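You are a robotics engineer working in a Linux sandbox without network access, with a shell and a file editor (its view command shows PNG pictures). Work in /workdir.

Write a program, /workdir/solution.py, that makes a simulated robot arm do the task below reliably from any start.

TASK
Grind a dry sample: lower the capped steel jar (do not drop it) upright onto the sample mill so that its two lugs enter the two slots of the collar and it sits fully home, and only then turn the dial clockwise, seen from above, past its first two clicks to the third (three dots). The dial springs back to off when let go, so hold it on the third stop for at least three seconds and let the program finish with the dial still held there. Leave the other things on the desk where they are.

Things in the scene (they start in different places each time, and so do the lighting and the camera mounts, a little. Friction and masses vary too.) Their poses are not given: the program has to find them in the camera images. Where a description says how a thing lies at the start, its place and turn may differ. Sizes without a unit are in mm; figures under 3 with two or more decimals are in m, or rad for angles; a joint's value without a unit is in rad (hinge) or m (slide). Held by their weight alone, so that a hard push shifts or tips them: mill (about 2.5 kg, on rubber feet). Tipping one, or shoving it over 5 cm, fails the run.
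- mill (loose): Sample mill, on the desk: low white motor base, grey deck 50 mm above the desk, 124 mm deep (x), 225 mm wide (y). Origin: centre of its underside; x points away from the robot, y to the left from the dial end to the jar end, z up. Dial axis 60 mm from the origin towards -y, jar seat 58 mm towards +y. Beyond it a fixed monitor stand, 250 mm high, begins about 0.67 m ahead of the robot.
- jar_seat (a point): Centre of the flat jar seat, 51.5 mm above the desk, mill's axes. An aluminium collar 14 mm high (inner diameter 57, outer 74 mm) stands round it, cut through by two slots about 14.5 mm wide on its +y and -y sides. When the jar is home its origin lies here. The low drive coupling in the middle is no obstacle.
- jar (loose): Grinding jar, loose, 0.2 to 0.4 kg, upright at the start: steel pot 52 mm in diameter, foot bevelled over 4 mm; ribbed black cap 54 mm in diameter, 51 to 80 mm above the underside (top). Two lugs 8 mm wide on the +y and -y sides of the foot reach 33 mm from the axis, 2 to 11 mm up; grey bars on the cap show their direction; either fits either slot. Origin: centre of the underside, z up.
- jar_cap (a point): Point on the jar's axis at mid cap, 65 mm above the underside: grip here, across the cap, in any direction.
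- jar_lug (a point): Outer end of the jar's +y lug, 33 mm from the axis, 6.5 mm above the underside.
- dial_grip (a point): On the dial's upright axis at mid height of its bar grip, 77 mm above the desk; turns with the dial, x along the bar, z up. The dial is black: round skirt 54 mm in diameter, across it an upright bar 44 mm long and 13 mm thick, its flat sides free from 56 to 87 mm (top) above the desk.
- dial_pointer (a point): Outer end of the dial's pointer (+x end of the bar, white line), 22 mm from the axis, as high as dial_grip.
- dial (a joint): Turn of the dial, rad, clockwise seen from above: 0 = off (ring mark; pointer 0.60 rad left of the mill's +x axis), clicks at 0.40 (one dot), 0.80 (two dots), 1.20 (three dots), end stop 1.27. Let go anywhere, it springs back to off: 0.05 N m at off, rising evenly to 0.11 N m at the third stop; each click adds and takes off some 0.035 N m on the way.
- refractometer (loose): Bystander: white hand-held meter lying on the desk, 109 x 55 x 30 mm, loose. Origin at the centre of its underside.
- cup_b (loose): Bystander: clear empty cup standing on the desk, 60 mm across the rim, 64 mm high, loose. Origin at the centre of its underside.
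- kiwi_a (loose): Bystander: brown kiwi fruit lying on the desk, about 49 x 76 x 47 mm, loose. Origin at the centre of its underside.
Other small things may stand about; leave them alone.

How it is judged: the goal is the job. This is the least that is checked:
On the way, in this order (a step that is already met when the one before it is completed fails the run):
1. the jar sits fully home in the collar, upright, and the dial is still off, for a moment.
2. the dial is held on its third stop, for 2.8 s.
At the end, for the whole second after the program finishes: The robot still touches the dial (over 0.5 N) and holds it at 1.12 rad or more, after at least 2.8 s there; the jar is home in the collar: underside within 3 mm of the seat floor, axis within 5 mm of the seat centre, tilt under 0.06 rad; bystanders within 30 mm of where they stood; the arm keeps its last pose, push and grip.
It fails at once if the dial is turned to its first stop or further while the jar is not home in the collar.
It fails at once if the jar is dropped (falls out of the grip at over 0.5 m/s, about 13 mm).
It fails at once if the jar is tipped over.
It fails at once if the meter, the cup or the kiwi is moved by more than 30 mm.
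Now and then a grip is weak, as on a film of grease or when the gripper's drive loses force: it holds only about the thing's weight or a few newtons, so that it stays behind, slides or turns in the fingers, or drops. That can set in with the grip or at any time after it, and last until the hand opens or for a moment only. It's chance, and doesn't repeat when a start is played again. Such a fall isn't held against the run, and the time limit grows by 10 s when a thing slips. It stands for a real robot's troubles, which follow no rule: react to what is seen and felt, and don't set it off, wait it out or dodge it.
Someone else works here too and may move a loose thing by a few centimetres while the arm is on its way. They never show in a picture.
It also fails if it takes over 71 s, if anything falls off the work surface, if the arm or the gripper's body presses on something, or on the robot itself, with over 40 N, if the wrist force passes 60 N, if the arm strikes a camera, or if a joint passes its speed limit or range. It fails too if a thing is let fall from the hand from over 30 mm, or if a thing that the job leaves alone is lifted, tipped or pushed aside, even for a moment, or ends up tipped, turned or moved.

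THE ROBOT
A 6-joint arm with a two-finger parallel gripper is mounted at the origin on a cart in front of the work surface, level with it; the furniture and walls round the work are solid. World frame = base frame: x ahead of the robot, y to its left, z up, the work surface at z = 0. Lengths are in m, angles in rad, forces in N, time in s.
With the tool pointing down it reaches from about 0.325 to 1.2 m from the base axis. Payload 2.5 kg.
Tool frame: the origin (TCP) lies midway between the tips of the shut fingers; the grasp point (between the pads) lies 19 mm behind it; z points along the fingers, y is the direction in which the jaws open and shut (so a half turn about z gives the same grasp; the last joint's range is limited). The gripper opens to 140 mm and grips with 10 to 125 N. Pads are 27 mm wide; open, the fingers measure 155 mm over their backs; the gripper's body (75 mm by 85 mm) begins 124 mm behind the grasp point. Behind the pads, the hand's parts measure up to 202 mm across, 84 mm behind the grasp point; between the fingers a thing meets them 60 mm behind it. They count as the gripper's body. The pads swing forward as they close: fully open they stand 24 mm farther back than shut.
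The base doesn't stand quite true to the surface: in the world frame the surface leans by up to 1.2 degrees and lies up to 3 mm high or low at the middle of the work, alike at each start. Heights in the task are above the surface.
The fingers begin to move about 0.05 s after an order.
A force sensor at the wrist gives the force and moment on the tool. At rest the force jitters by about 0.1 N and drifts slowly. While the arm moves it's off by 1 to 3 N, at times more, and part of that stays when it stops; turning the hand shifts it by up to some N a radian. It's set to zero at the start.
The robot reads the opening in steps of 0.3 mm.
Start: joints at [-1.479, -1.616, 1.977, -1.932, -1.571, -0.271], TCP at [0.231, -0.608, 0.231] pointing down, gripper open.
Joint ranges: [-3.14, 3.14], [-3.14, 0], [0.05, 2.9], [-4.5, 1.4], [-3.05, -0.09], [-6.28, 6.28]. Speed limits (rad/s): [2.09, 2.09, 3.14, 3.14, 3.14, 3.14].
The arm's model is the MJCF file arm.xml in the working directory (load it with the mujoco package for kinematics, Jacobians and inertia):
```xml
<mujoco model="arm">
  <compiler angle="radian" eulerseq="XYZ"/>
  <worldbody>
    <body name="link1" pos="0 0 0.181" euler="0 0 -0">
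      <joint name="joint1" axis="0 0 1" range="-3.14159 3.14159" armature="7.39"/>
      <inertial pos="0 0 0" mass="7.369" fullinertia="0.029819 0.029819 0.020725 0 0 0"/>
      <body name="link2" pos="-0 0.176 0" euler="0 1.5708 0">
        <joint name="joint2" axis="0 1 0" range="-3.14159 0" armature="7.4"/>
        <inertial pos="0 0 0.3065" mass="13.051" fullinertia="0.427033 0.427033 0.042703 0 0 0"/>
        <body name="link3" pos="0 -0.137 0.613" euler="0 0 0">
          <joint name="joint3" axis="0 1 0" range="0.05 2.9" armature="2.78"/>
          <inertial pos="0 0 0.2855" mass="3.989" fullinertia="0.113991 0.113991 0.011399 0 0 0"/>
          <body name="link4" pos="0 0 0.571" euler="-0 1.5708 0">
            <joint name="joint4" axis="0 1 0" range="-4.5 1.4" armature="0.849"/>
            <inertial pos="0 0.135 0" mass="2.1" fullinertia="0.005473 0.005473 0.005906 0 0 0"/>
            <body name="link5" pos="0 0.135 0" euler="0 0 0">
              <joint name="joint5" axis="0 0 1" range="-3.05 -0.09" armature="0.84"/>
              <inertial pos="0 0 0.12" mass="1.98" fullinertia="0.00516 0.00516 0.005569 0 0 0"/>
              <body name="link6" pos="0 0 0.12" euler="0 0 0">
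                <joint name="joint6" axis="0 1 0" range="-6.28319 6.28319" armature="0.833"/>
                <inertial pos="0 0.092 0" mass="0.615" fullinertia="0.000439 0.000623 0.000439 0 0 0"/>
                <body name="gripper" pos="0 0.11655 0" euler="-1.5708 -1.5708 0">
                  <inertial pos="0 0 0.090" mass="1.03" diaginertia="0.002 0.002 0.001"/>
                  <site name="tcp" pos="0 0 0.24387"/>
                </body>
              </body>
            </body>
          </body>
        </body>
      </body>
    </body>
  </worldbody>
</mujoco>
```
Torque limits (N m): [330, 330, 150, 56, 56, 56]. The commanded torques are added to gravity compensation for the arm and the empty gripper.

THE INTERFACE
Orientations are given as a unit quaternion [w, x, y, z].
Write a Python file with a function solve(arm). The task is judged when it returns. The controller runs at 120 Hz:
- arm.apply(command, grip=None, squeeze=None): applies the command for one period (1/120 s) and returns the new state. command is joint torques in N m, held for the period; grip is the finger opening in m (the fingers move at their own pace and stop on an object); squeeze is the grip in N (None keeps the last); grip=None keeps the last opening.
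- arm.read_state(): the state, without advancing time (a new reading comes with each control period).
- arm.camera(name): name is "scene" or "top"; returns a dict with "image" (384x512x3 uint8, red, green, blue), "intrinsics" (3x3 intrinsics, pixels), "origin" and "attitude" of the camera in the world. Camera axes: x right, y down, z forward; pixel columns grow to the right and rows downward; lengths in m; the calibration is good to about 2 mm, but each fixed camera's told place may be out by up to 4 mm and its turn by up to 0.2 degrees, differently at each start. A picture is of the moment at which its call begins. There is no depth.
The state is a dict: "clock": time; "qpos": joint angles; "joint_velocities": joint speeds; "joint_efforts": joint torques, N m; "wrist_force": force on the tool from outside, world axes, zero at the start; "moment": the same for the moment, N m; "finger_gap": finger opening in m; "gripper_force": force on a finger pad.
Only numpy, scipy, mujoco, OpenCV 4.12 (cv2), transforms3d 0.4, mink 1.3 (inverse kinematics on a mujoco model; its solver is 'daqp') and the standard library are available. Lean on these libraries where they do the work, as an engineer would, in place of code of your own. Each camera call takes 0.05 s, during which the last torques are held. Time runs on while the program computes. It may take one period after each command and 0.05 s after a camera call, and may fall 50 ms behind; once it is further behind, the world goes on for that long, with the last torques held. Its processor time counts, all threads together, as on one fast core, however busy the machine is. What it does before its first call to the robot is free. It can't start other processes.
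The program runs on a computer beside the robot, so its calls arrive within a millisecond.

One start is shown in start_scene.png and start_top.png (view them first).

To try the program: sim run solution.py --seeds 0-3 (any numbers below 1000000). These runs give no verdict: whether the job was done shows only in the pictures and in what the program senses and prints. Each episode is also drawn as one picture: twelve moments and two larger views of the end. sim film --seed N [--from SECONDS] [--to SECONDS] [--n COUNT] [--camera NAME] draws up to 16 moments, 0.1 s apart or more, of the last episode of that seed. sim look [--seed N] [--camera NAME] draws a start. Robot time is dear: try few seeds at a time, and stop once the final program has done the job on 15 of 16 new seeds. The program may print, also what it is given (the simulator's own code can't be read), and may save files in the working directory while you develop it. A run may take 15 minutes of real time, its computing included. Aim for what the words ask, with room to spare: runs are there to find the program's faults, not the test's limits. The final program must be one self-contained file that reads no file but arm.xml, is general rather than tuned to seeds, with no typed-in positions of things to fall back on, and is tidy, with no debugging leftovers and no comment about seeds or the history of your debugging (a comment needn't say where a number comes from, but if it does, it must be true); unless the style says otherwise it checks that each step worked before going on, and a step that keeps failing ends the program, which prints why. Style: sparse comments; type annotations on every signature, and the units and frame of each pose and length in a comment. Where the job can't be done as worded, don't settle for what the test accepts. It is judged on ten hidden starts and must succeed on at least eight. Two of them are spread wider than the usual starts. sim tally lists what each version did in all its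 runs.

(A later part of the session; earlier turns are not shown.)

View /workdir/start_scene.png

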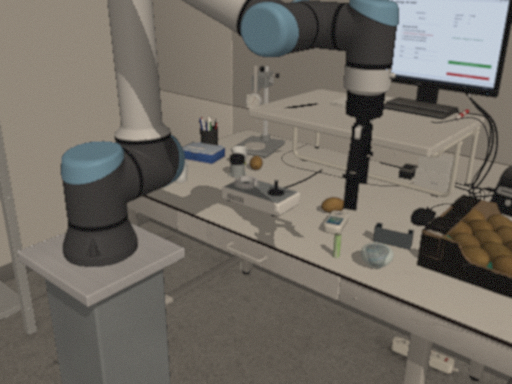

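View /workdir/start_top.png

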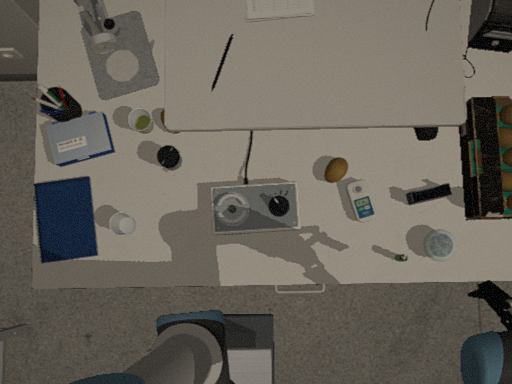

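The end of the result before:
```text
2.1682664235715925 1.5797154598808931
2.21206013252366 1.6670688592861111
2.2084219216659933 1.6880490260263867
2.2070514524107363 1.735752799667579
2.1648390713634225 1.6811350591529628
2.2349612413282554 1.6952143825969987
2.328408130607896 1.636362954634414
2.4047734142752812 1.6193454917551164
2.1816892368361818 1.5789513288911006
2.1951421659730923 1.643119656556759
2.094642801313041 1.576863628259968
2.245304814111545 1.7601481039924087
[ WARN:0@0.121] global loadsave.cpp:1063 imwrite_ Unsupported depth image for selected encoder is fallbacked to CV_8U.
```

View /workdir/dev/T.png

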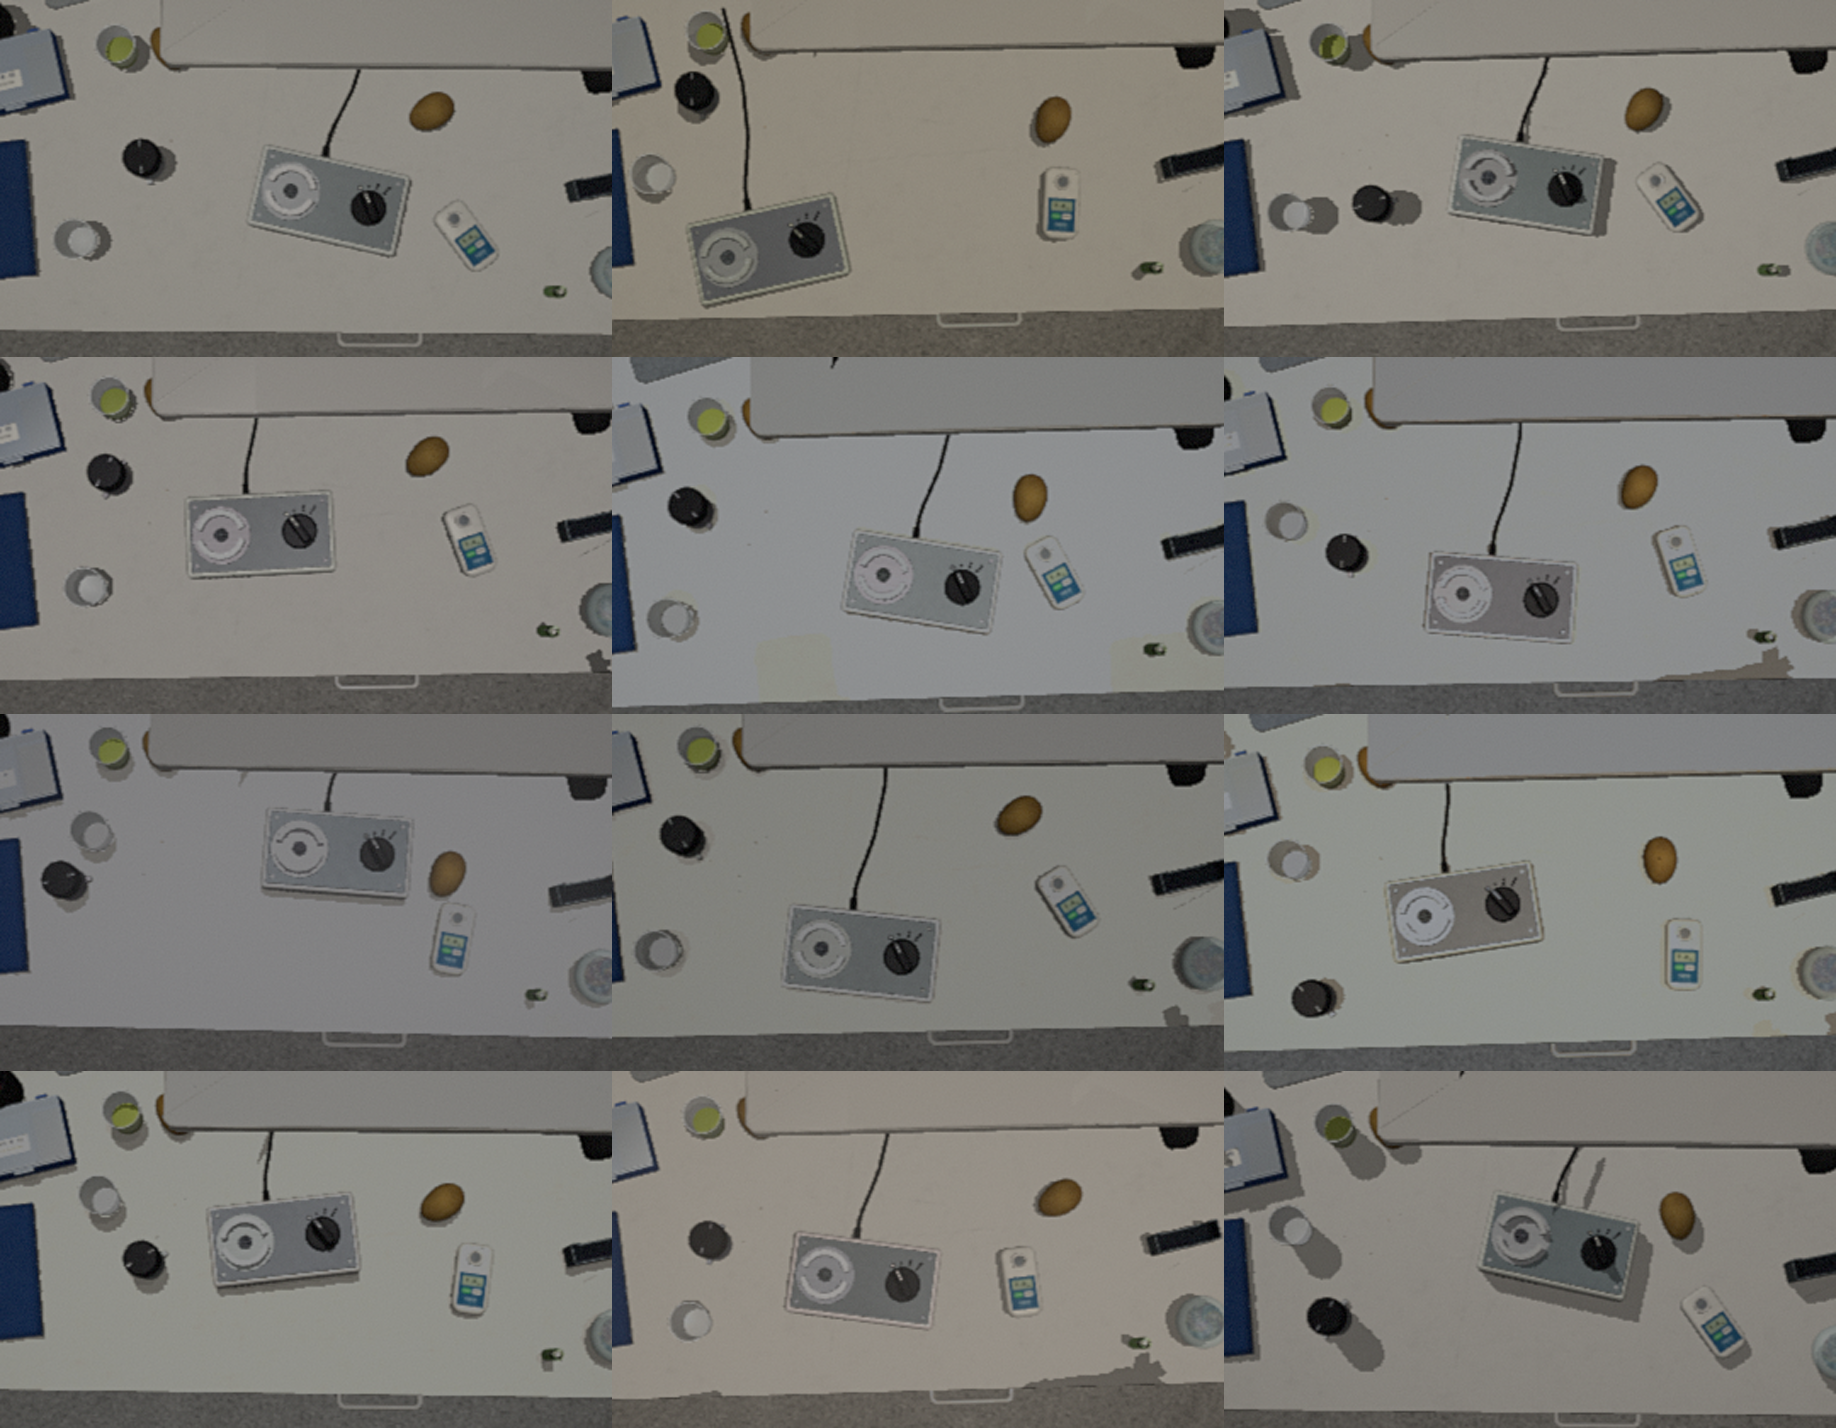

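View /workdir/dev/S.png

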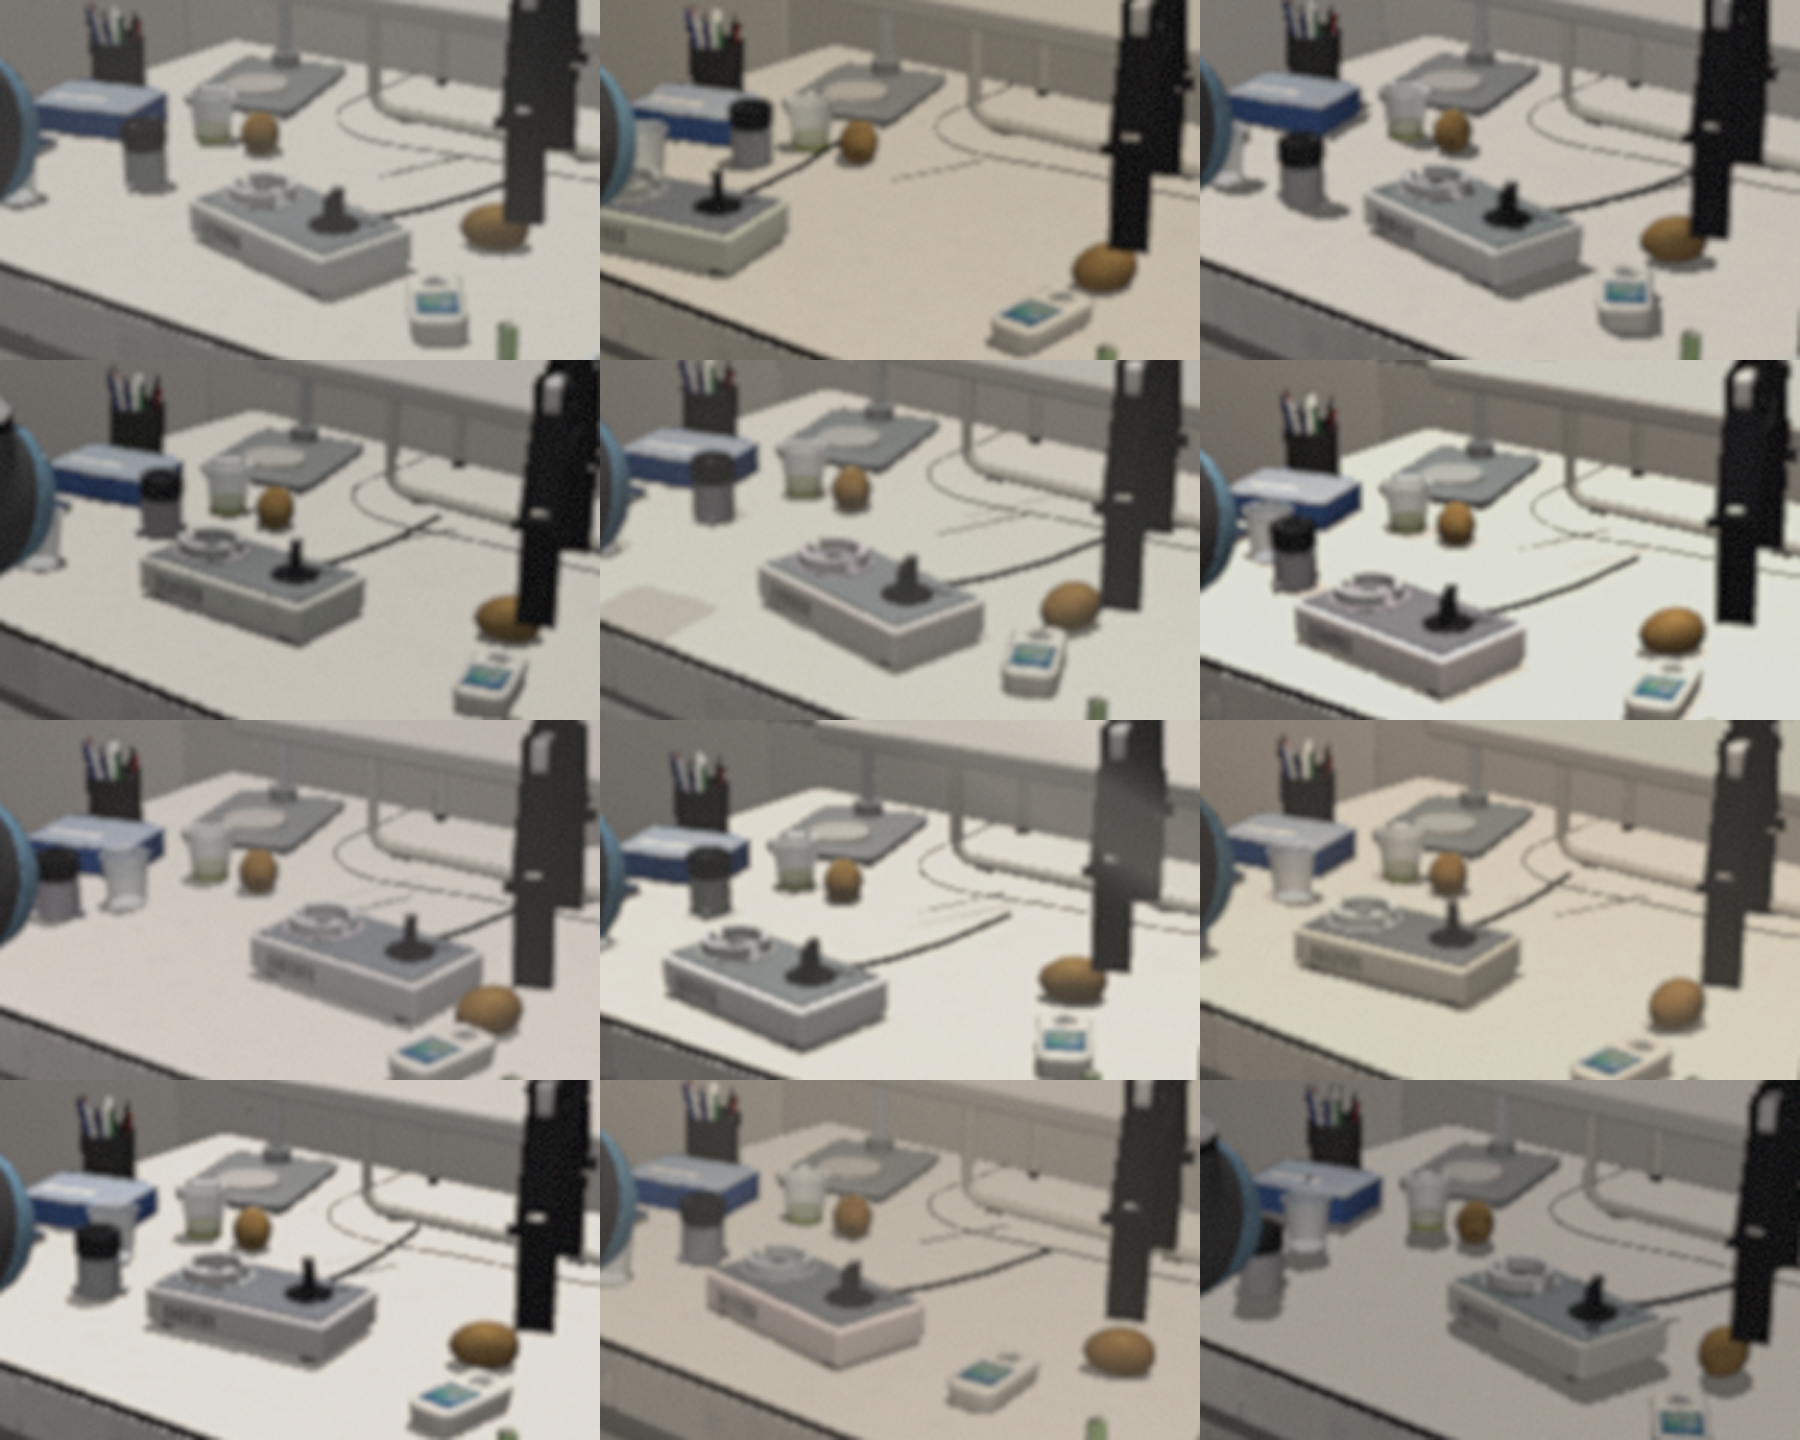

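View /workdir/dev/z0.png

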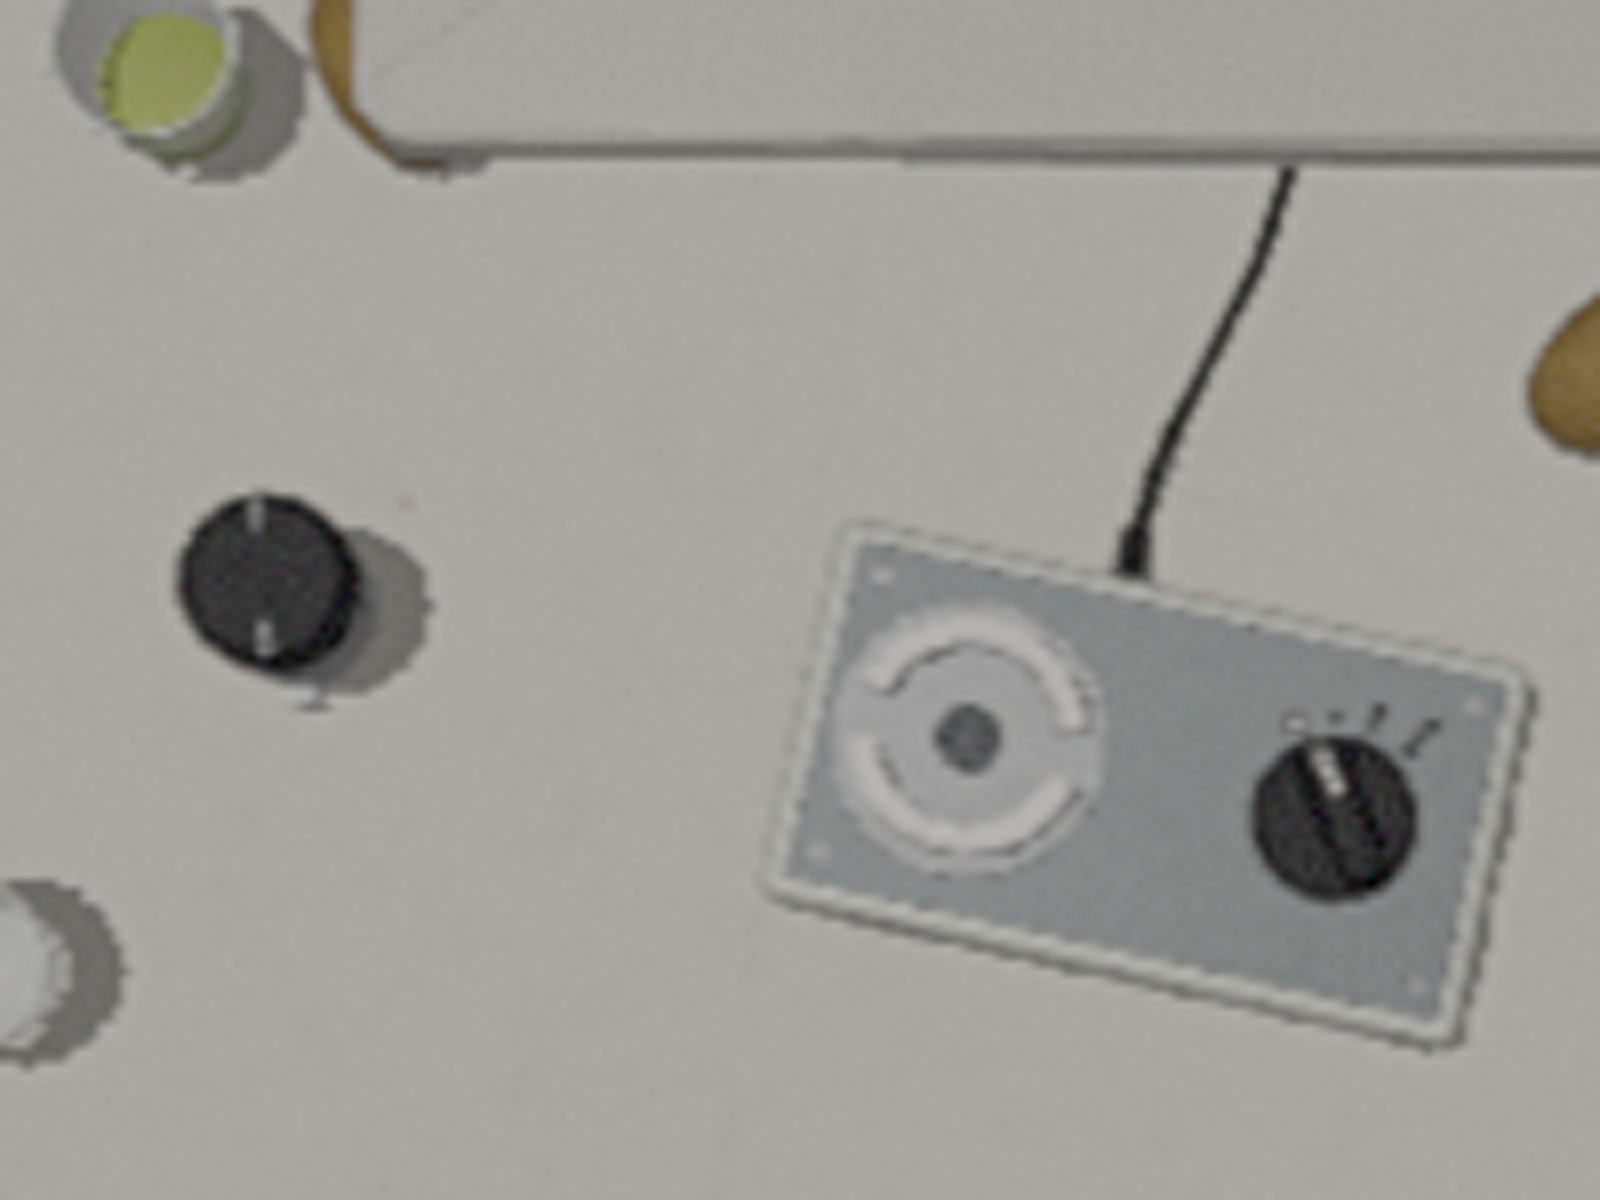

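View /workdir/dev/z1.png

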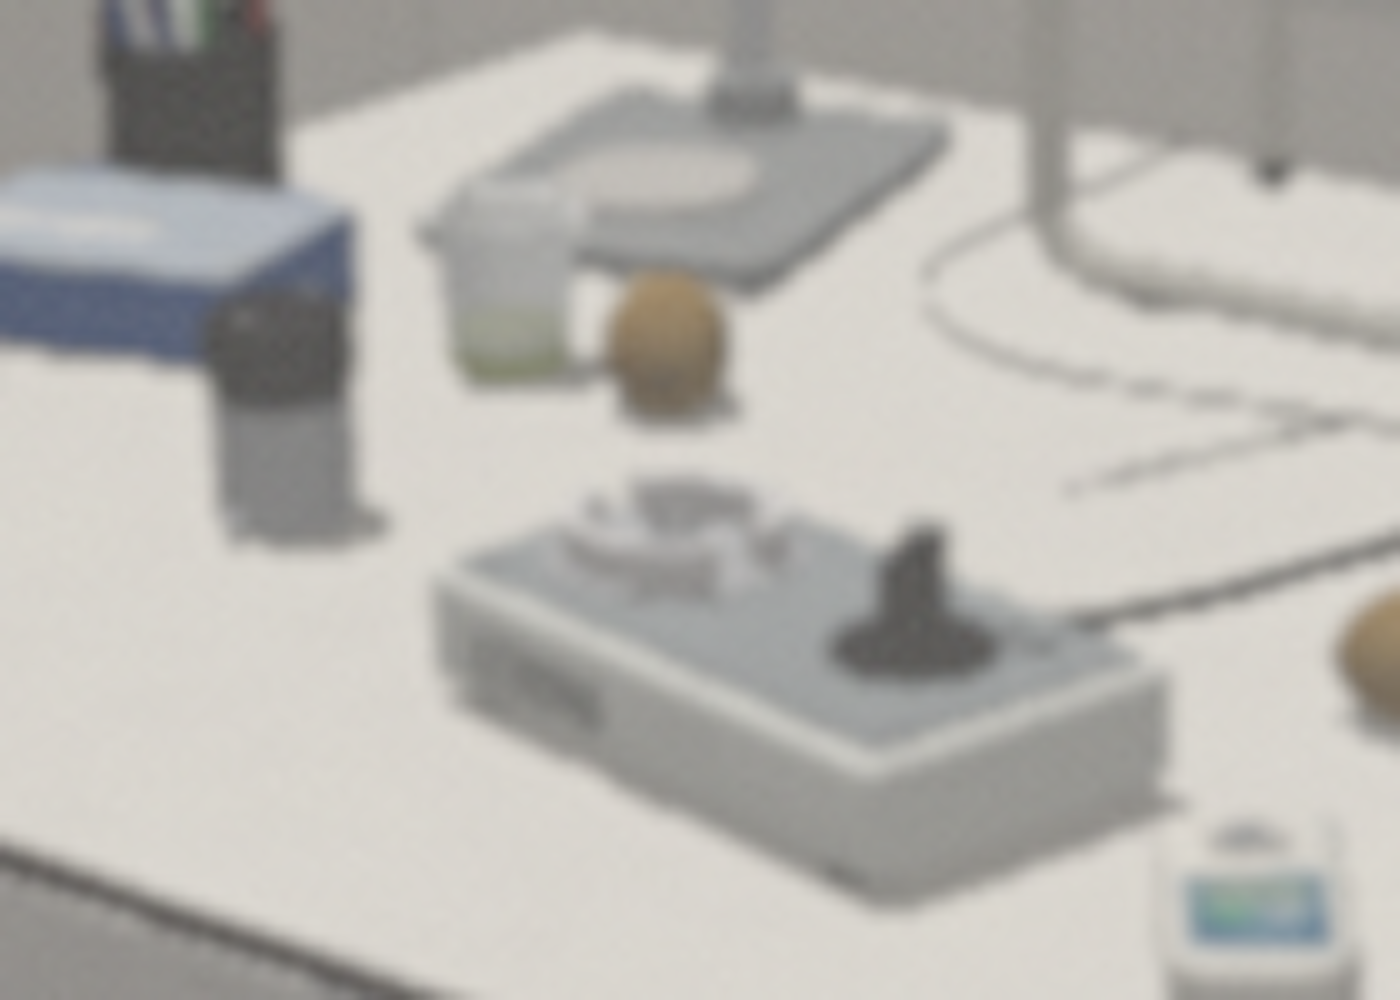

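```bash
cd /workdir; cat > dev/mv.py <<'E'
import numpy as np, pickle, mujoco
from scipy.spatial.transform import Rotation as Ro
m=mujoco.MjModel.from_xml_path('arm.xml'); d=mujoco.MjData(m)
def fk(q):
    d.qpos[:]=q; mujoco.mj_kinematics(m,d); mujoco.mj_comPos(m,d)
    J=np.zeros((6,6)); mujoco.mj_jacSite(m,d,J[:3],J[3:],0)
    return d.site_xpos[0].copy(), d.site_xmat[0].reshape(3,3).copy(),J
def Rd(y): return np.array([[np.cos(y),np.sin(y),0],[np.sin(y),-np.cos(y),0],[0,0,-1]])
def ik(P,q):
    q=q.copy()
    for _ in range(3):
        p,R,J=fk(q); q+=np.linalg.solve(J,np.r_[P[:3]-p,Ro.from_matrix(Rd(P[3])@R.T).as_rotvec()])
    return q
def solve(arm):
    m.opt.gravity[:]=0
    s=arm.read_state(); qr=s['qpos'].copy(); p,R,J=fk(qr); P=np.r_[p,np.arctan2(R[1,0],R[0,0])]; print(P)
    qr=ik(P,qr); vr=np.zeros(6); I=np.zeros(6); log=[]; pics=[]; M=np.zeros((6,6))
    def go(G,T,grip=None):
        nonlocal s,qr,vr,I,P
        G=np.array(G,float);n=int(T*120)
        for i in range(1,n+1):
            u=i/n; X=P+(G-P)*u**3*(10-15*u+6*u*u)
            qn=ik(X,qr); vn=(qn-qr)*120; a=(vn-vr)*120
            d.qpos[:]=s['qpos']; d.qvel[:]=vn; mujoco.mj_forward(m,d)
            acc=a+900*(qr-s['qpos'])+54*(vr-s['joint_velocities'])
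            I+=900*4*(qr-s['qpos'])/120
            tau=np.zeros(6); mujoco.mj_mulM(m,d,tau,acc+I); tau+=d.qfrc_bias
            s=arm.apply(tau,grip,40); qr,vr=qn,vn
            log.append(np.r_[s['clock'],X[:3]-fk(s['qpos'])[0],qr,s['qpos'],s['joint_velocities'],tau,s['wrist_force'],s['moment'],s['finger_gap'],s['gripper_force'],a,vn])
        P=G
    def pic(): pics.append((s['qpos'],arm.camera('top'),arm.camera('scene'))); go(P,.1)
    pic()
    for G,T,g in [([.42,-.3,.3,P[3]],1.5,.09),([.48,.0,.2,0],1.5,.09),([.5,.2,.13,0],1.2,.09),([.45,.3,.13,1.57],1.5,.14),([.55,.1,.15,.8],1.5,0),([.42,.4,.15,0],1.5,.09),([.42,.1,.45,0],1.5,.09),([.42,-.15,.15,0],1.5,.09),([.42,-.15,.12,0],3,.09)]:
        go(G,T,g); go(G,.4); pic()
    pickle.dump((np.array(log),pics),open('dev/mv_%d.pkl'%(pics[0][1]['origin'][0]*1e5),'wb'))
E
sim run dev/mv.py --seeds 0-2; ls dev
cat > dev/a.py <<'E'
import pickle,glob,numpy as np,cv2,mujoco
np.set_printoptions(precision=3,suppress=True,linewidth=200)
m=mujoco.MjModel.from_xml_path('arm.xml'); d=mujoco.MjData(m); m.opt.gravity[:]=0
for f in sorted(glob.glob('dev/mv_*.pkl')):
    L,pics=pickle.load(open(f,'rb'))
    res=[]
    for r in L:
        d.qpos[:]=r[10:16]; d.qvel[:]=r[42:48]; d.qacc[:]=r[36:42]; mujoco.mj_inverse(m,d); res.append(r[22:28]-d.qfrc_inverse)
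    res=np.array(res)
    for j in range(6):
        v=L[:,42+j]; k=abs(v)>.03
        if k.sum()>10: print(j,np.linalg.lstsq(np.c_[np.sign(v),v,L[:,36+j],v*0+1][k],res[k,j],rcond=None)[0])
for r in np.r_[L[:900:20],L[900:1300:10],L[-440::20]]: print(r[0].round(2),r[1:4]*1e3,(r[4:10]-r[10:16])[3:]*1e3,r[28:36])
cv2.imwrite('dev/T.png',np.vstack([np.hstack([p[1]['image'] for p in pics[1+i*3:4+i*3]]) for i in range(3)]+[np.hstack([p[2]['image'] for p in pics[2:5]])])[...,::-1])
E
python dev/a.py
```

View /workdir/dev/T.png

```text
seed 0: ran (21.6 s)
  peaks (forces smoothed over 0.04 s; joint_speed as a share of its limit): {'wrist_N': 1.79, 'joint_speed': 0.56}
  printed:
    [ 0.23061257 -0.60709158  0.23034255 -1.20797005]
seed 1: ran (21.6 s)
  peaks (forces smoothed over 0.04 s; joint_speed as a share of its limit): {'wrist_N': 1.79, 'joint_speed': 0.56}
  printed:
    [ 0.23062643 -0.60710759  0.23035029 -1.20799795]
seed 2: ran (21.6 s)
  peaks (forces smoothed over 0.04 s; joint_speed as a share of its limit): {'wrist_N': 1.79, 'joint_speed': 0.56}; upsets: ['jar was moved 19 mm at 4.8 s']
  printed:
    [ 0.23063259 -0.60709136  0.23034097 -1.20798872]
seed 0 drawn, picture: /workdir/pics/film_15_0.png
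seed 1 drawn, picture: /workdir/pics/film_15_1.png
seed 2 drawn, picture: /workdir/pics/film_15_2.png
3 run
S.png
T.png
grab.py
ids2
mv.py
mv_38470.pkl
mv_39775.pkl
mv_39997.pkl
s0.pkl
s1.pkl
s10.pkl
s11.pkl
s2.pkl
s3.pkl
s4.pkl
s5.pkl
s6.pkl
s7.pkl
s8.pkl
s9.pkl
v.py
z0.png
z1.png
0 [ 0.188  4.408 -0.01  -0.012]
1 [ 0.063  4.079  0.009 -0.035]
2 [ 0.009  1.665 -0.02   0.006]
3 [ 0.003  0.569 -0.012 -0.002]
5 [ 0.017  0.517 -0.008 -0.001]
0 [ 0.176  4.431 -0.008 -0.011]
1 [ 0.048  4.138  0.018 -0.033]
2 [ 0.009  1.665 -0.02   0.007]
3 [ 0.003  0.571 -0.012 -0.002]
5 [ 0.017  0.517 -0.008 -0.001]
0 [ 0.188  4.407 -0.01  -0.012]
1 [ 0.04   4.165  0.012 -0.032]
2 [ 0.026  1.62  -0.017  0.005]
3 [ 0.003  0.57  -0.012 -0.002]
5 [ 0.017  0.516 -0.009 -0.001]
0.11 [ 0.014  0.021 -0.009] [-1.821  0.015  0.002] [ 0.239 -0.289  0.052 -0.035 -0.028  0.01   0.14   0.   ]
0.28 [0.041 0.043 0.046] [0.338 0.021 0.057] [-0.264 -0.676 -0.722 -0.102  0.046 -0.005  0.136  0.   ]
0.44 [0.069 0.113 0.042] [ 0.247 -0.068  0.157] [-0.786 -1.314 -0.699 -0.181  0.102 -0.007  0.095  0.   ]
0.61 [ 0.057  0.092 -0.003] [ 0.142 -0.014  0.149] [-0.756 -0.699 -0.66  -0.185  0.116 -0.01   0.09   0.   ]
0.78 [ 0.069  0.018 -0.015] [ 0.049 -0.005  0.133] [-0.252 -0.163 -1.475 -0.106  0.059 -0.011  0.09   0.   ]
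0.94 [ 0.044 -0.078 -0.014] [-0.007  0.008  0.034] [-0.352  0.57  -0.118  0.012 -0.014 -0.     0.09   0.   ]
1.11 [-0.013 -0.123 -0.039] [-0.095  0.012 -0.149] [-0.174  1.002 -0.361  0.103 -0.082 -0.009  0.09   0.   ]
1.27 [-0.076 -0.128 -0.033] [-0.06   0.013 -0.275] [ 0.969  1.832  0.779  0.173 -0.113  0.009  0.09   0.   ]
1.44 [-0.081 -0.072 -0.   ] [-0.021  0.022 -0.308] [ 1.739  1.586 -0.143  0.175 -0.112 -0.004  0.09   0.   ]
1.61 [-0.034  0.008 -0.014] [ 0.002  0.039 -0.17 ] [ 0.417  1.282 -0.157  0.115 -0.067  0.007  0.09   0.   ]
1.78 [0.016 0.087 0.011] [ 0.037 -0.032  0.14 ] [ 0.166  0.095 -0.074 -0.002 -0.007  0.007  0.09   0.   ]
1.94 [0.015 0.047 0.015] [ 0.029 -0.006  0.054] [ 0.193  0.173 -0.161  0.019 -0.003  0.005  0.09   0.   ]
2.21 [ 0.172 -0.026  0.076] [-0.522  0.608 -0.386] [ 0.11   0.132 -0.017 -0.004  0.004  0.     0.09   0.   ]
2.38 [-0.025  0.083 -0.039] [ 0.142 -0.109 -0.018] [-0.053 -0.29   0.217 -0.061  0.021  0.006  0.09   0.   ]
2.54 [ 0.012  0.135 -0.038] [ 0.001 -0.106 -0.254] [-0.368 -0.804  0.459 -0.175  0.038 -0.008  0.09   0.   ]
2.71 [ 0.046  0.074 -0.024] [-0.08  -0.069 -0.206] [ 0.14  -2.053  0.874 -0.172  0.031 -0.006  0.09   0.   ]
2.88 [ 0.08  -0.005  0.022] [-0.074 -0.052 -0.009] [-0.019  0.485 -0.148 -0.089  0.004  0.005  0.09   0.   ]
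3.04 [ 0.079 -0.1    0.034] [-0.097 -0.006  0.139] [ 0.121 -0.274 -0.623  0.023  0.01   0.025  0.09   0.   ]
3.21 [ 0.021 -0.121  0.045] [ 0.044 -0.011  0.215] [ 1.648  1.119 -1.866  0.113 -0.035  0.021  0.09   0.   ]
3.38 [-0.022 -0.149  0.061] [0.1   0.007 0.261] [ 0.516  1.834 -0.867  0.187 -0.052  0.031  0.09   0.   ]
3.54 [-0.065 -0.1    0.012] [0.15  0.046 0.182] [-0.06   2.337 -1.095  0.2   -0.039  0.03   0.09   0.   ]
3.71 [-0.039 -0.005 -0.009] [0.033 0.032 0.04 ] [ 0.546  2.072 -0.575  0.129 -0.015  0.028  0.09   0.   ]
3.88 [ 0.005  0.055 -0.006] [-0.043 -0.018 -0.161] [ 0.43   1.651 -0.31   0.021 -0.002  0.021  0.09   0.   ]
4.04 [ 0.004  0.019 -0.017] [-0.038  0.007 -0.043] [ 0.332  1.482 -0.191  0.011  0.002  0.039  0.09   0.   ]
4.31 [ 0.024  0.053 -0.257] [-0.178  0.15   0.156] [ 0.456  1.35  -0.217  0.01   0.011  0.021  0.09   0.   ]
4.47 [0.002 0.056 0.024] [-0.013 -0.032  0.055] [ 0.216  0.646  0.05  -0.094  0.012  0.021  0.09   0.   ]
4.64 [0.036 0.12  0.008] [-0.127 -0.028  0.28 ] [ 0.876 -0.288  0.491 -0.177  0.022  0.011  0.09   0.   ]
4.81 [0.055 0.051 0.006] [-0.13  -0.063  0.191] [ 0.353  0.251  0.817 -0.129  0.004  0.03   0.09   0.   ]
4.97 [ 0.061 -0.065  0.033] [ 0.008 -0.016 -0.027] [ 0.064  0.601  0.582 -0.009  0.003  0.016  0.09   0.   ]
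5.14 [ 0.039 -0.135  0.073] [ 0.114  0.019 -0.308] [ 0.89   1.669 -0.009  0.131 -0.008  0.031  0.09   0.   ]
5.31 [-0.03  -0.139  0.047] [ 0.158  0.027 -0.321] [ 0.209  2.58  -0.377  0.207 -0.024  0.022  0.09   0.   ]
5.48 [-0.061 -0.085  0.035] [ 0.165  0.007 -0.234] [ 0.51   2.056 -0.282  0.143 -0.019  0.013  0.09   0.   ]
5.64 [-0.016  0.074 -0.046] [-0.038  0.023  0.129] [ 0.597  1.139 -0.071 -0.001 -0.029  0.037  0.09   0.   ]
5.81 [-0.02   0.069 -0.026] [-0.007  0.008  0.071] [ 0.372  1.248 -0.042  0.022 -0.007  0.026  0.09   0.   ]
5.98 [-0.006  0.01  -0.024] [-0.025  0.022  0.02 ] [ 0.273  1.158  0.089 -0.01   0.004  0.016  0.09   0.   ]
6.24 [-0.06   0.059 -0.048] [-0.012  0.065 -0.119] [ 0.393  1.23   0.142  0.    -0.031  0.02   0.09   0.   ]
6.41 [-0.083  0.069 -0.071] [ 0.     0.074 -0.65 ] [ 0.655  1.237  0.809 -0.027 -0.029  0.014  0.127  0.   ]
6.58 [-0.039  0.046 -0.036] [-0.016  0.034 -0.617] [ 0.006  1.271  0.258 -0.056 -0.01   0.008  0.14   0.   ]
6.74 [-0.011  0.026 -0.019] [ 0.014  0.011 -0.289] [ 0.412  0.408  0.729 -0.027 -0.025  0.025  0.14   0.   ]
6.91 [ 0.021 -0.018  0.001] [0.003 0.007 0.069] [-0.742  1.76  -0.655  0.006 -0.013  0.02   0.14   0.   ]
7.08 [ 0.013 -0.025  0.002] [ 0.016 -0.022  0.452] [-0.393  2.408  0.895  0.035  0.022  0.033  0.14   0.   ]
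7.24 [-0.002 -0.031 -0.01 ] [ 0.026 -0.013  0.618] [-1.003  1.795 -0.67   0.07   0.033  0.028  0.14   0.   ]
7.41 [ 0.001 -0.049 -0.035] [0.014 0.024 0.635] [-1.287  1.91   0.305  0.08   0.038  0.04   0.14   0.   ]
7.58 [-0.002 -0.029 -0.008] [0.006 0.002 0.291] [-1.103  2.274  0.058  0.069  0.023  0.04   0.14   0.   ]
7.74 [-0.022  0.025  0.011] [-0.008  0.001 -0.244] [-0.748  1.778  0.1   -0.006  0.004  0.019  0.14   0.   ]
7.91 [-0.014 -0.001  0.003] [-0.02   0.009 -0.231] [-0.638  1.935 -0.023  0.029 -0.002  0.028  0.14   0.   ]
7.99 [ 0.002 -0.001  0.019] [ 0.02  -0.033 -0.104] [-0.606  1.935  0.169  0.018 -0.006  0.01   0.14   0.   ]
8.07 [-0.012  0.017 -0.015] [ 0.     0.021 -0.068] [-0.65   1.934  0.178  0.028 -0.013  0.022  0.14   0.   ]
8.26 [-0.031 -0.051 -0.028] [ 0.118 -0.198  0.176] [-0.665  1.731 -0.025 -0.005 -0.018  0.018  0.14   0.   ]
8.34 [ 0.021 -0.008  0.007] [-0.013  0.01  -0.061] [-0.819  2.018  0.058  0.041  0.02   0.032  0.14   0.   ]
8.43 [ 0.012 -0.035 -0.001] [0.004 0.073 0.006] [-0.972  2.479 -0.312  0.094  0.028  0.024  0.124  0.   ]
8.51 [ 0.044 -0.068 -0.001] [-0.003  0.063  0.088] [-1.103  2.73  -0.456  0.126  0.059  0.024  0.103  0.   ]
8.59 [ 0.038 -0.075 -0.004] [0.003 0.029 0.117] [-1.561  3.443 -0.633  0.16   0.076  0.028  0.082  0.   ]
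8.68 [ 0.049 -0.068 -0.005] [-0.007  0.048  0.099] [-1.566  2.663 -0.905  0.13   0.063  0.021  0.061  0.   ]
8.76 [ 0.067 -0.049  0.036] [0.014 0.049 0.111] [-0.491  2.702 -0.296  0.112  0.056  0.026  0.041  0.   ]
8.84 [ 0.022 -0.015 -0.013] [-0.     0.05   0.069] [-0.503  1.746  0.275  0.097  0.019  0.035  0.02   0.   ]
8.93 [0.05  0.018 0.017] [-0.013  0.001  0.072] [-1.606  2.638 -0.799  0.041  0.029  0.028  0.001  0.   ]
9.01 [ 0.005  0.031 -0.012] [-0.021  0.007 -0.026] [-1.133  2.194 -0.99   0.04   0.022  0.036  0.     0.   ]
9.09 [-0.025  0.078 -0.024] [ 0.017  0.025 -0.057] [-0.665  1.716 -0.385 -0.017 -0.017  0.011  0.     0.   ]
9.18 [-0.024  0.076 -0.013] [-0.039 -0.016 -0.125] [ 0.114  2.026  0.027 -0.044 -0.013  0.021  0.     0.   ]
9.26 [-0.043  0.077 -0.009] [-0.029 -0.066 -0.119] [ 0.239  1.848  0.319 -0.066 -0.032  0.019  0.     0.   ]
9.34 [-0.013  0.073  0.04 ] [-0.01  -0.029 -0.148] [-0.212  0.739  0.003 -0.102 -0.051  0.029  0.     0.   ]
9.43 [-0.039  0.088 -0.015] [-0.034 -0.031 -0.216] [ 0.044  1.524 -0.044 -0.098 -0.044  0.023  0.     0.   ]
9.51 [-0.021  0.061  0.004] [-0.05  -0.031 -0.204] [ 0.062  1.143  0.056 -0.101 -0.061  0.034  0.     0.   ]
9.59 [-0.03   0.054 -0.009] [-0.039 -0.018 -0.152] [ 0.119  1.502  0.482 -0.108 -0.051  0.03   0.     0.   ]
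9.68 [-0.005  0.021  0.017] [ 0.015  0.005 -0.128] [ 0.368  1.479 -0.029 -0.056 -0.022  0.03   0.     0.   ]
9.76 [ 0.011 -0.013  0.013] [-0.025 -0.011 -0.007] [ 0.057  1.763  0.222 -0.029 -0.021  0.034  0.     0.   ]
9.84 [ 0.034 -0.041  0.003] [-0.023  0.001  0.087] [-0.122  2.034  0.128  0.012 -0.009  0.036  0.     0.   ]
9.93 [ 0.04  -0.052  0.004] [-0.033  0.001  0.029] [-0.207  2.078  0.113  0.018 -0.007  0.025  0.     0.   ]
10.01 [ 0.016 -0.032  0.01 ] [0.003 0.034 0.061] [-0.12   2.082  0.223  0.018 -0.002  0.037  0.     0.   ]
10.09 [-0.002 -0.016 -0.01 ] [0.015 0.    0.061] [-0.073  2.14   0.174  0.02  -0.009  0.036  0.     0.   ]
10.18 [ 0.006 -0.024 -0.014] [0.    0.006 0.033] [-0.162  2.013  0.289  0.013 -0.003  0.027  0.     0.   ]
10.36 [-0.04  -0.158  0.084] [ 0.088 -0.19   0.133] [ 0.008  1.824  0.256 -0.008 -0.     0.024  0.     0.   ]
10.44 [-0.014  0.039 -0.042] [0.007 0.056 0.04 ] [ 0.042  1.625  0.356 -0.036 -0.009  0.031  0.     0.   ]
10.52 [-0.02   0.103 -0.021] [-0.029  0.017  0.329] [ 0.283  0.8    0.061 -0.112 -0.055  0.034  0.016  0.   ]
10.61 [-0.04   0.156 -0.009] [-0.007  0.05   0.526] [ 1.079  0.565 -0.394 -0.149 -0.078  0.026  0.037  0.   ]
10.69 [-0.021  0.169 -0.001] [-0.049  0.026  0.611] [ 0.335 -0.016  0.12  -0.171 -0.071  0.041  0.058  0.   ]
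10.78 [-0.024  0.137 -0.025] [-0.023 -0.006  0.597] [-0.231  1.479  0.285 -0.16  -0.062  0.03   0.078  0.   ]
10.86 [-0.     0.098 -0.024] [-0.01  -0.029  0.456] [-0.138  1.247  0.501 -0.15  -0.066  0.032  0.09   0.   ]
10.94 [0.036 0.051 0.002] [-0.009 -0.026  0.29 ] [ 0.797  1.997  1.202 -0.102 -0.047  0.024  0.09   0.   ]
11.02 [ 0.058  0.035 -0.   ] [-0.03  -0.006  0.127] [-0.805  0.469  0.272 -0.071 -0.044  0.035  0.09   0.   ]
11.11 [ 0.094 -0.01   0.028] [-0.031  0.003 -0.065] [-0.175  1.076  0.709 -0.029 -0.006  0.035  0.09   0.   ]
11.19 [ 0.101 -0.06   0.01 ] [ 0.018  0.009 -0.253] [-0.332  1.991  0.714  0.029 -0.013  0.027  0.09   0.   ]
11.28 [ 0.12  -0.103  0.019] [-0.026 -0.001 -0.437] [0.385 2.903 0.124 0.095 0.049 0.023 0.09  0.   ]
11.36 [ 0.101 -0.126  0.014] [ 0.005  0.046 -0.627] [ 0.485  2.781 -0.091  0.141  0.062  0.022  0.09   0.   ]
16.44 [-0.008 -0.008 -0.041] [-0.057  0.02  -0.048] [ 0.329  1.12   0.273 -0.005 -0.015  0.013  0.09   0.   ]
16.71 [ 0.01  -0.017  0.011] [-0.006  0.003 -0.033] [ 0.284  1.058  0.195 -0.023 -0.008  0.02   0.09   0.   ]
16.88 [-0.008  0.067 -0.044] [-0.032  0.01  -0.093] [ 0.189  1.125  0.304 -0.001 -0.003  0.026  0.09   0.   ]
17.04 [0.013 0.02  0.001] [-0.042 -0.015 -0.023] [ 0.169  0.961  0.198 -0.008 -0.01   0.024  0.09   0.   ]
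17.21 [-0.007  0.01  -0.017] [-0.034  0.006  0.005] [ 0.205  1.405  0.234 -0.014 -0.015  0.015  0.09   0.   ]
17.38 [-0.005 -0.02   0.008] [ 0.018 -0.019  0.009] [ 0.389  1.101 -0.203  0.006 -0.004  0.023  0.09   0.   ]
17.54 [-0.016  0.016 -0.022] [ 0.018 -0.004 -0.004] [ 0.399  1.424  0.066  0.007 -0.003  0.018  0.09   0.   ]
17.71 [ 0.005  0.001 -0.015] [-0.028 -0.001  0.001] [ 0.558  1.61  -0.089  0.027 -0.008  0.021  0.09   0.   ]
17.88 [ 0.003  0.003 -0.005] [-0.006  0.021  0.01 ] [ 0.596  1.296  0.29   0.014 -0.013  0.026  0.09   0.   ]
18.04 [-0.007  0.004 -0.03 ] [-0.017 -0.015 -0.024] [ 0.396  1.644  0.009  0.025 -0.     0.014  0.09   0.   ]
18.21 [-0.009  0.009  0.007] [ 0.038  0.004 -0.006] [ 0.593  1.241  0.09   0.011 -0.009  0.025  0.09   0.   ]
18.38 [ 0.018 -0.     0.016] [0.006 0.009 0.003] [ 0.556  1.005  0.383  0.001 -0.006  0.023  0.09   0.   ]
18.54 [0.009 0.006 0.002] [ 0.001  0.004 -0.013] [ 0.225  1.218  0.449  0.015 -0.009  0.013  0.09   0.   ]
18.71 [ 0.018 -0.018  0.033] [-0.002 -0.001  0.006] [ 0.49   0.863  0.032 -0.008  0.007  0.028  0.09   0.   ]
18.88 [-0.005 -0.001 -0.001] [-0.002 -0.014 -0.028] [ 0.541  1.036  0.249 -0.003 -0.021  0.021  0.09   0.   ]
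19.04 [-0.02  -0.009 -0.017] [0.007 0.014 0.012] [ 0.4    0.924 -0.07   0.006  0.002  0.032  0.09   0.   ]
19.21 [0.01  0.003 0.015] [0.015 0.011 0.036] [ 0.481  1.053  0.116  0.006 -0.022  0.022  0.09   0.   ]
19.38 [-0.014 -0.001 -0.003] [ 0.012 -0.007  0.003] [ 0.667  0.901  0.068 -0.003 -0.012  0.031  0.09   0.   ]
19.54 [-0.008 -0.005 -0.003] [ 0.007 -0.035  0.005] [ 0.584  0.933  0.099  0.021 -0.011  0.016  0.09   0.   ]
19.71 [ 0.002 -0.011  0.006] [ 0.03  -0.002 -0.009] [ 0.54   0.935  0.256  0.002 -0.007  0.021  0.09   0.   ]
19.88 [ 0.008 -0.02   0.011] [-0.021 -0.035 -0.007] [0.578 1.073 0.055 0.014 0.006 0.023 0.09  0.   ]
20.04 [-0.    -0.001 -0.002] [-0.024 -0.008  0.011] [0.403 0.94  0.02  0.008 0.003 0.014 0.09  0.   ]
```

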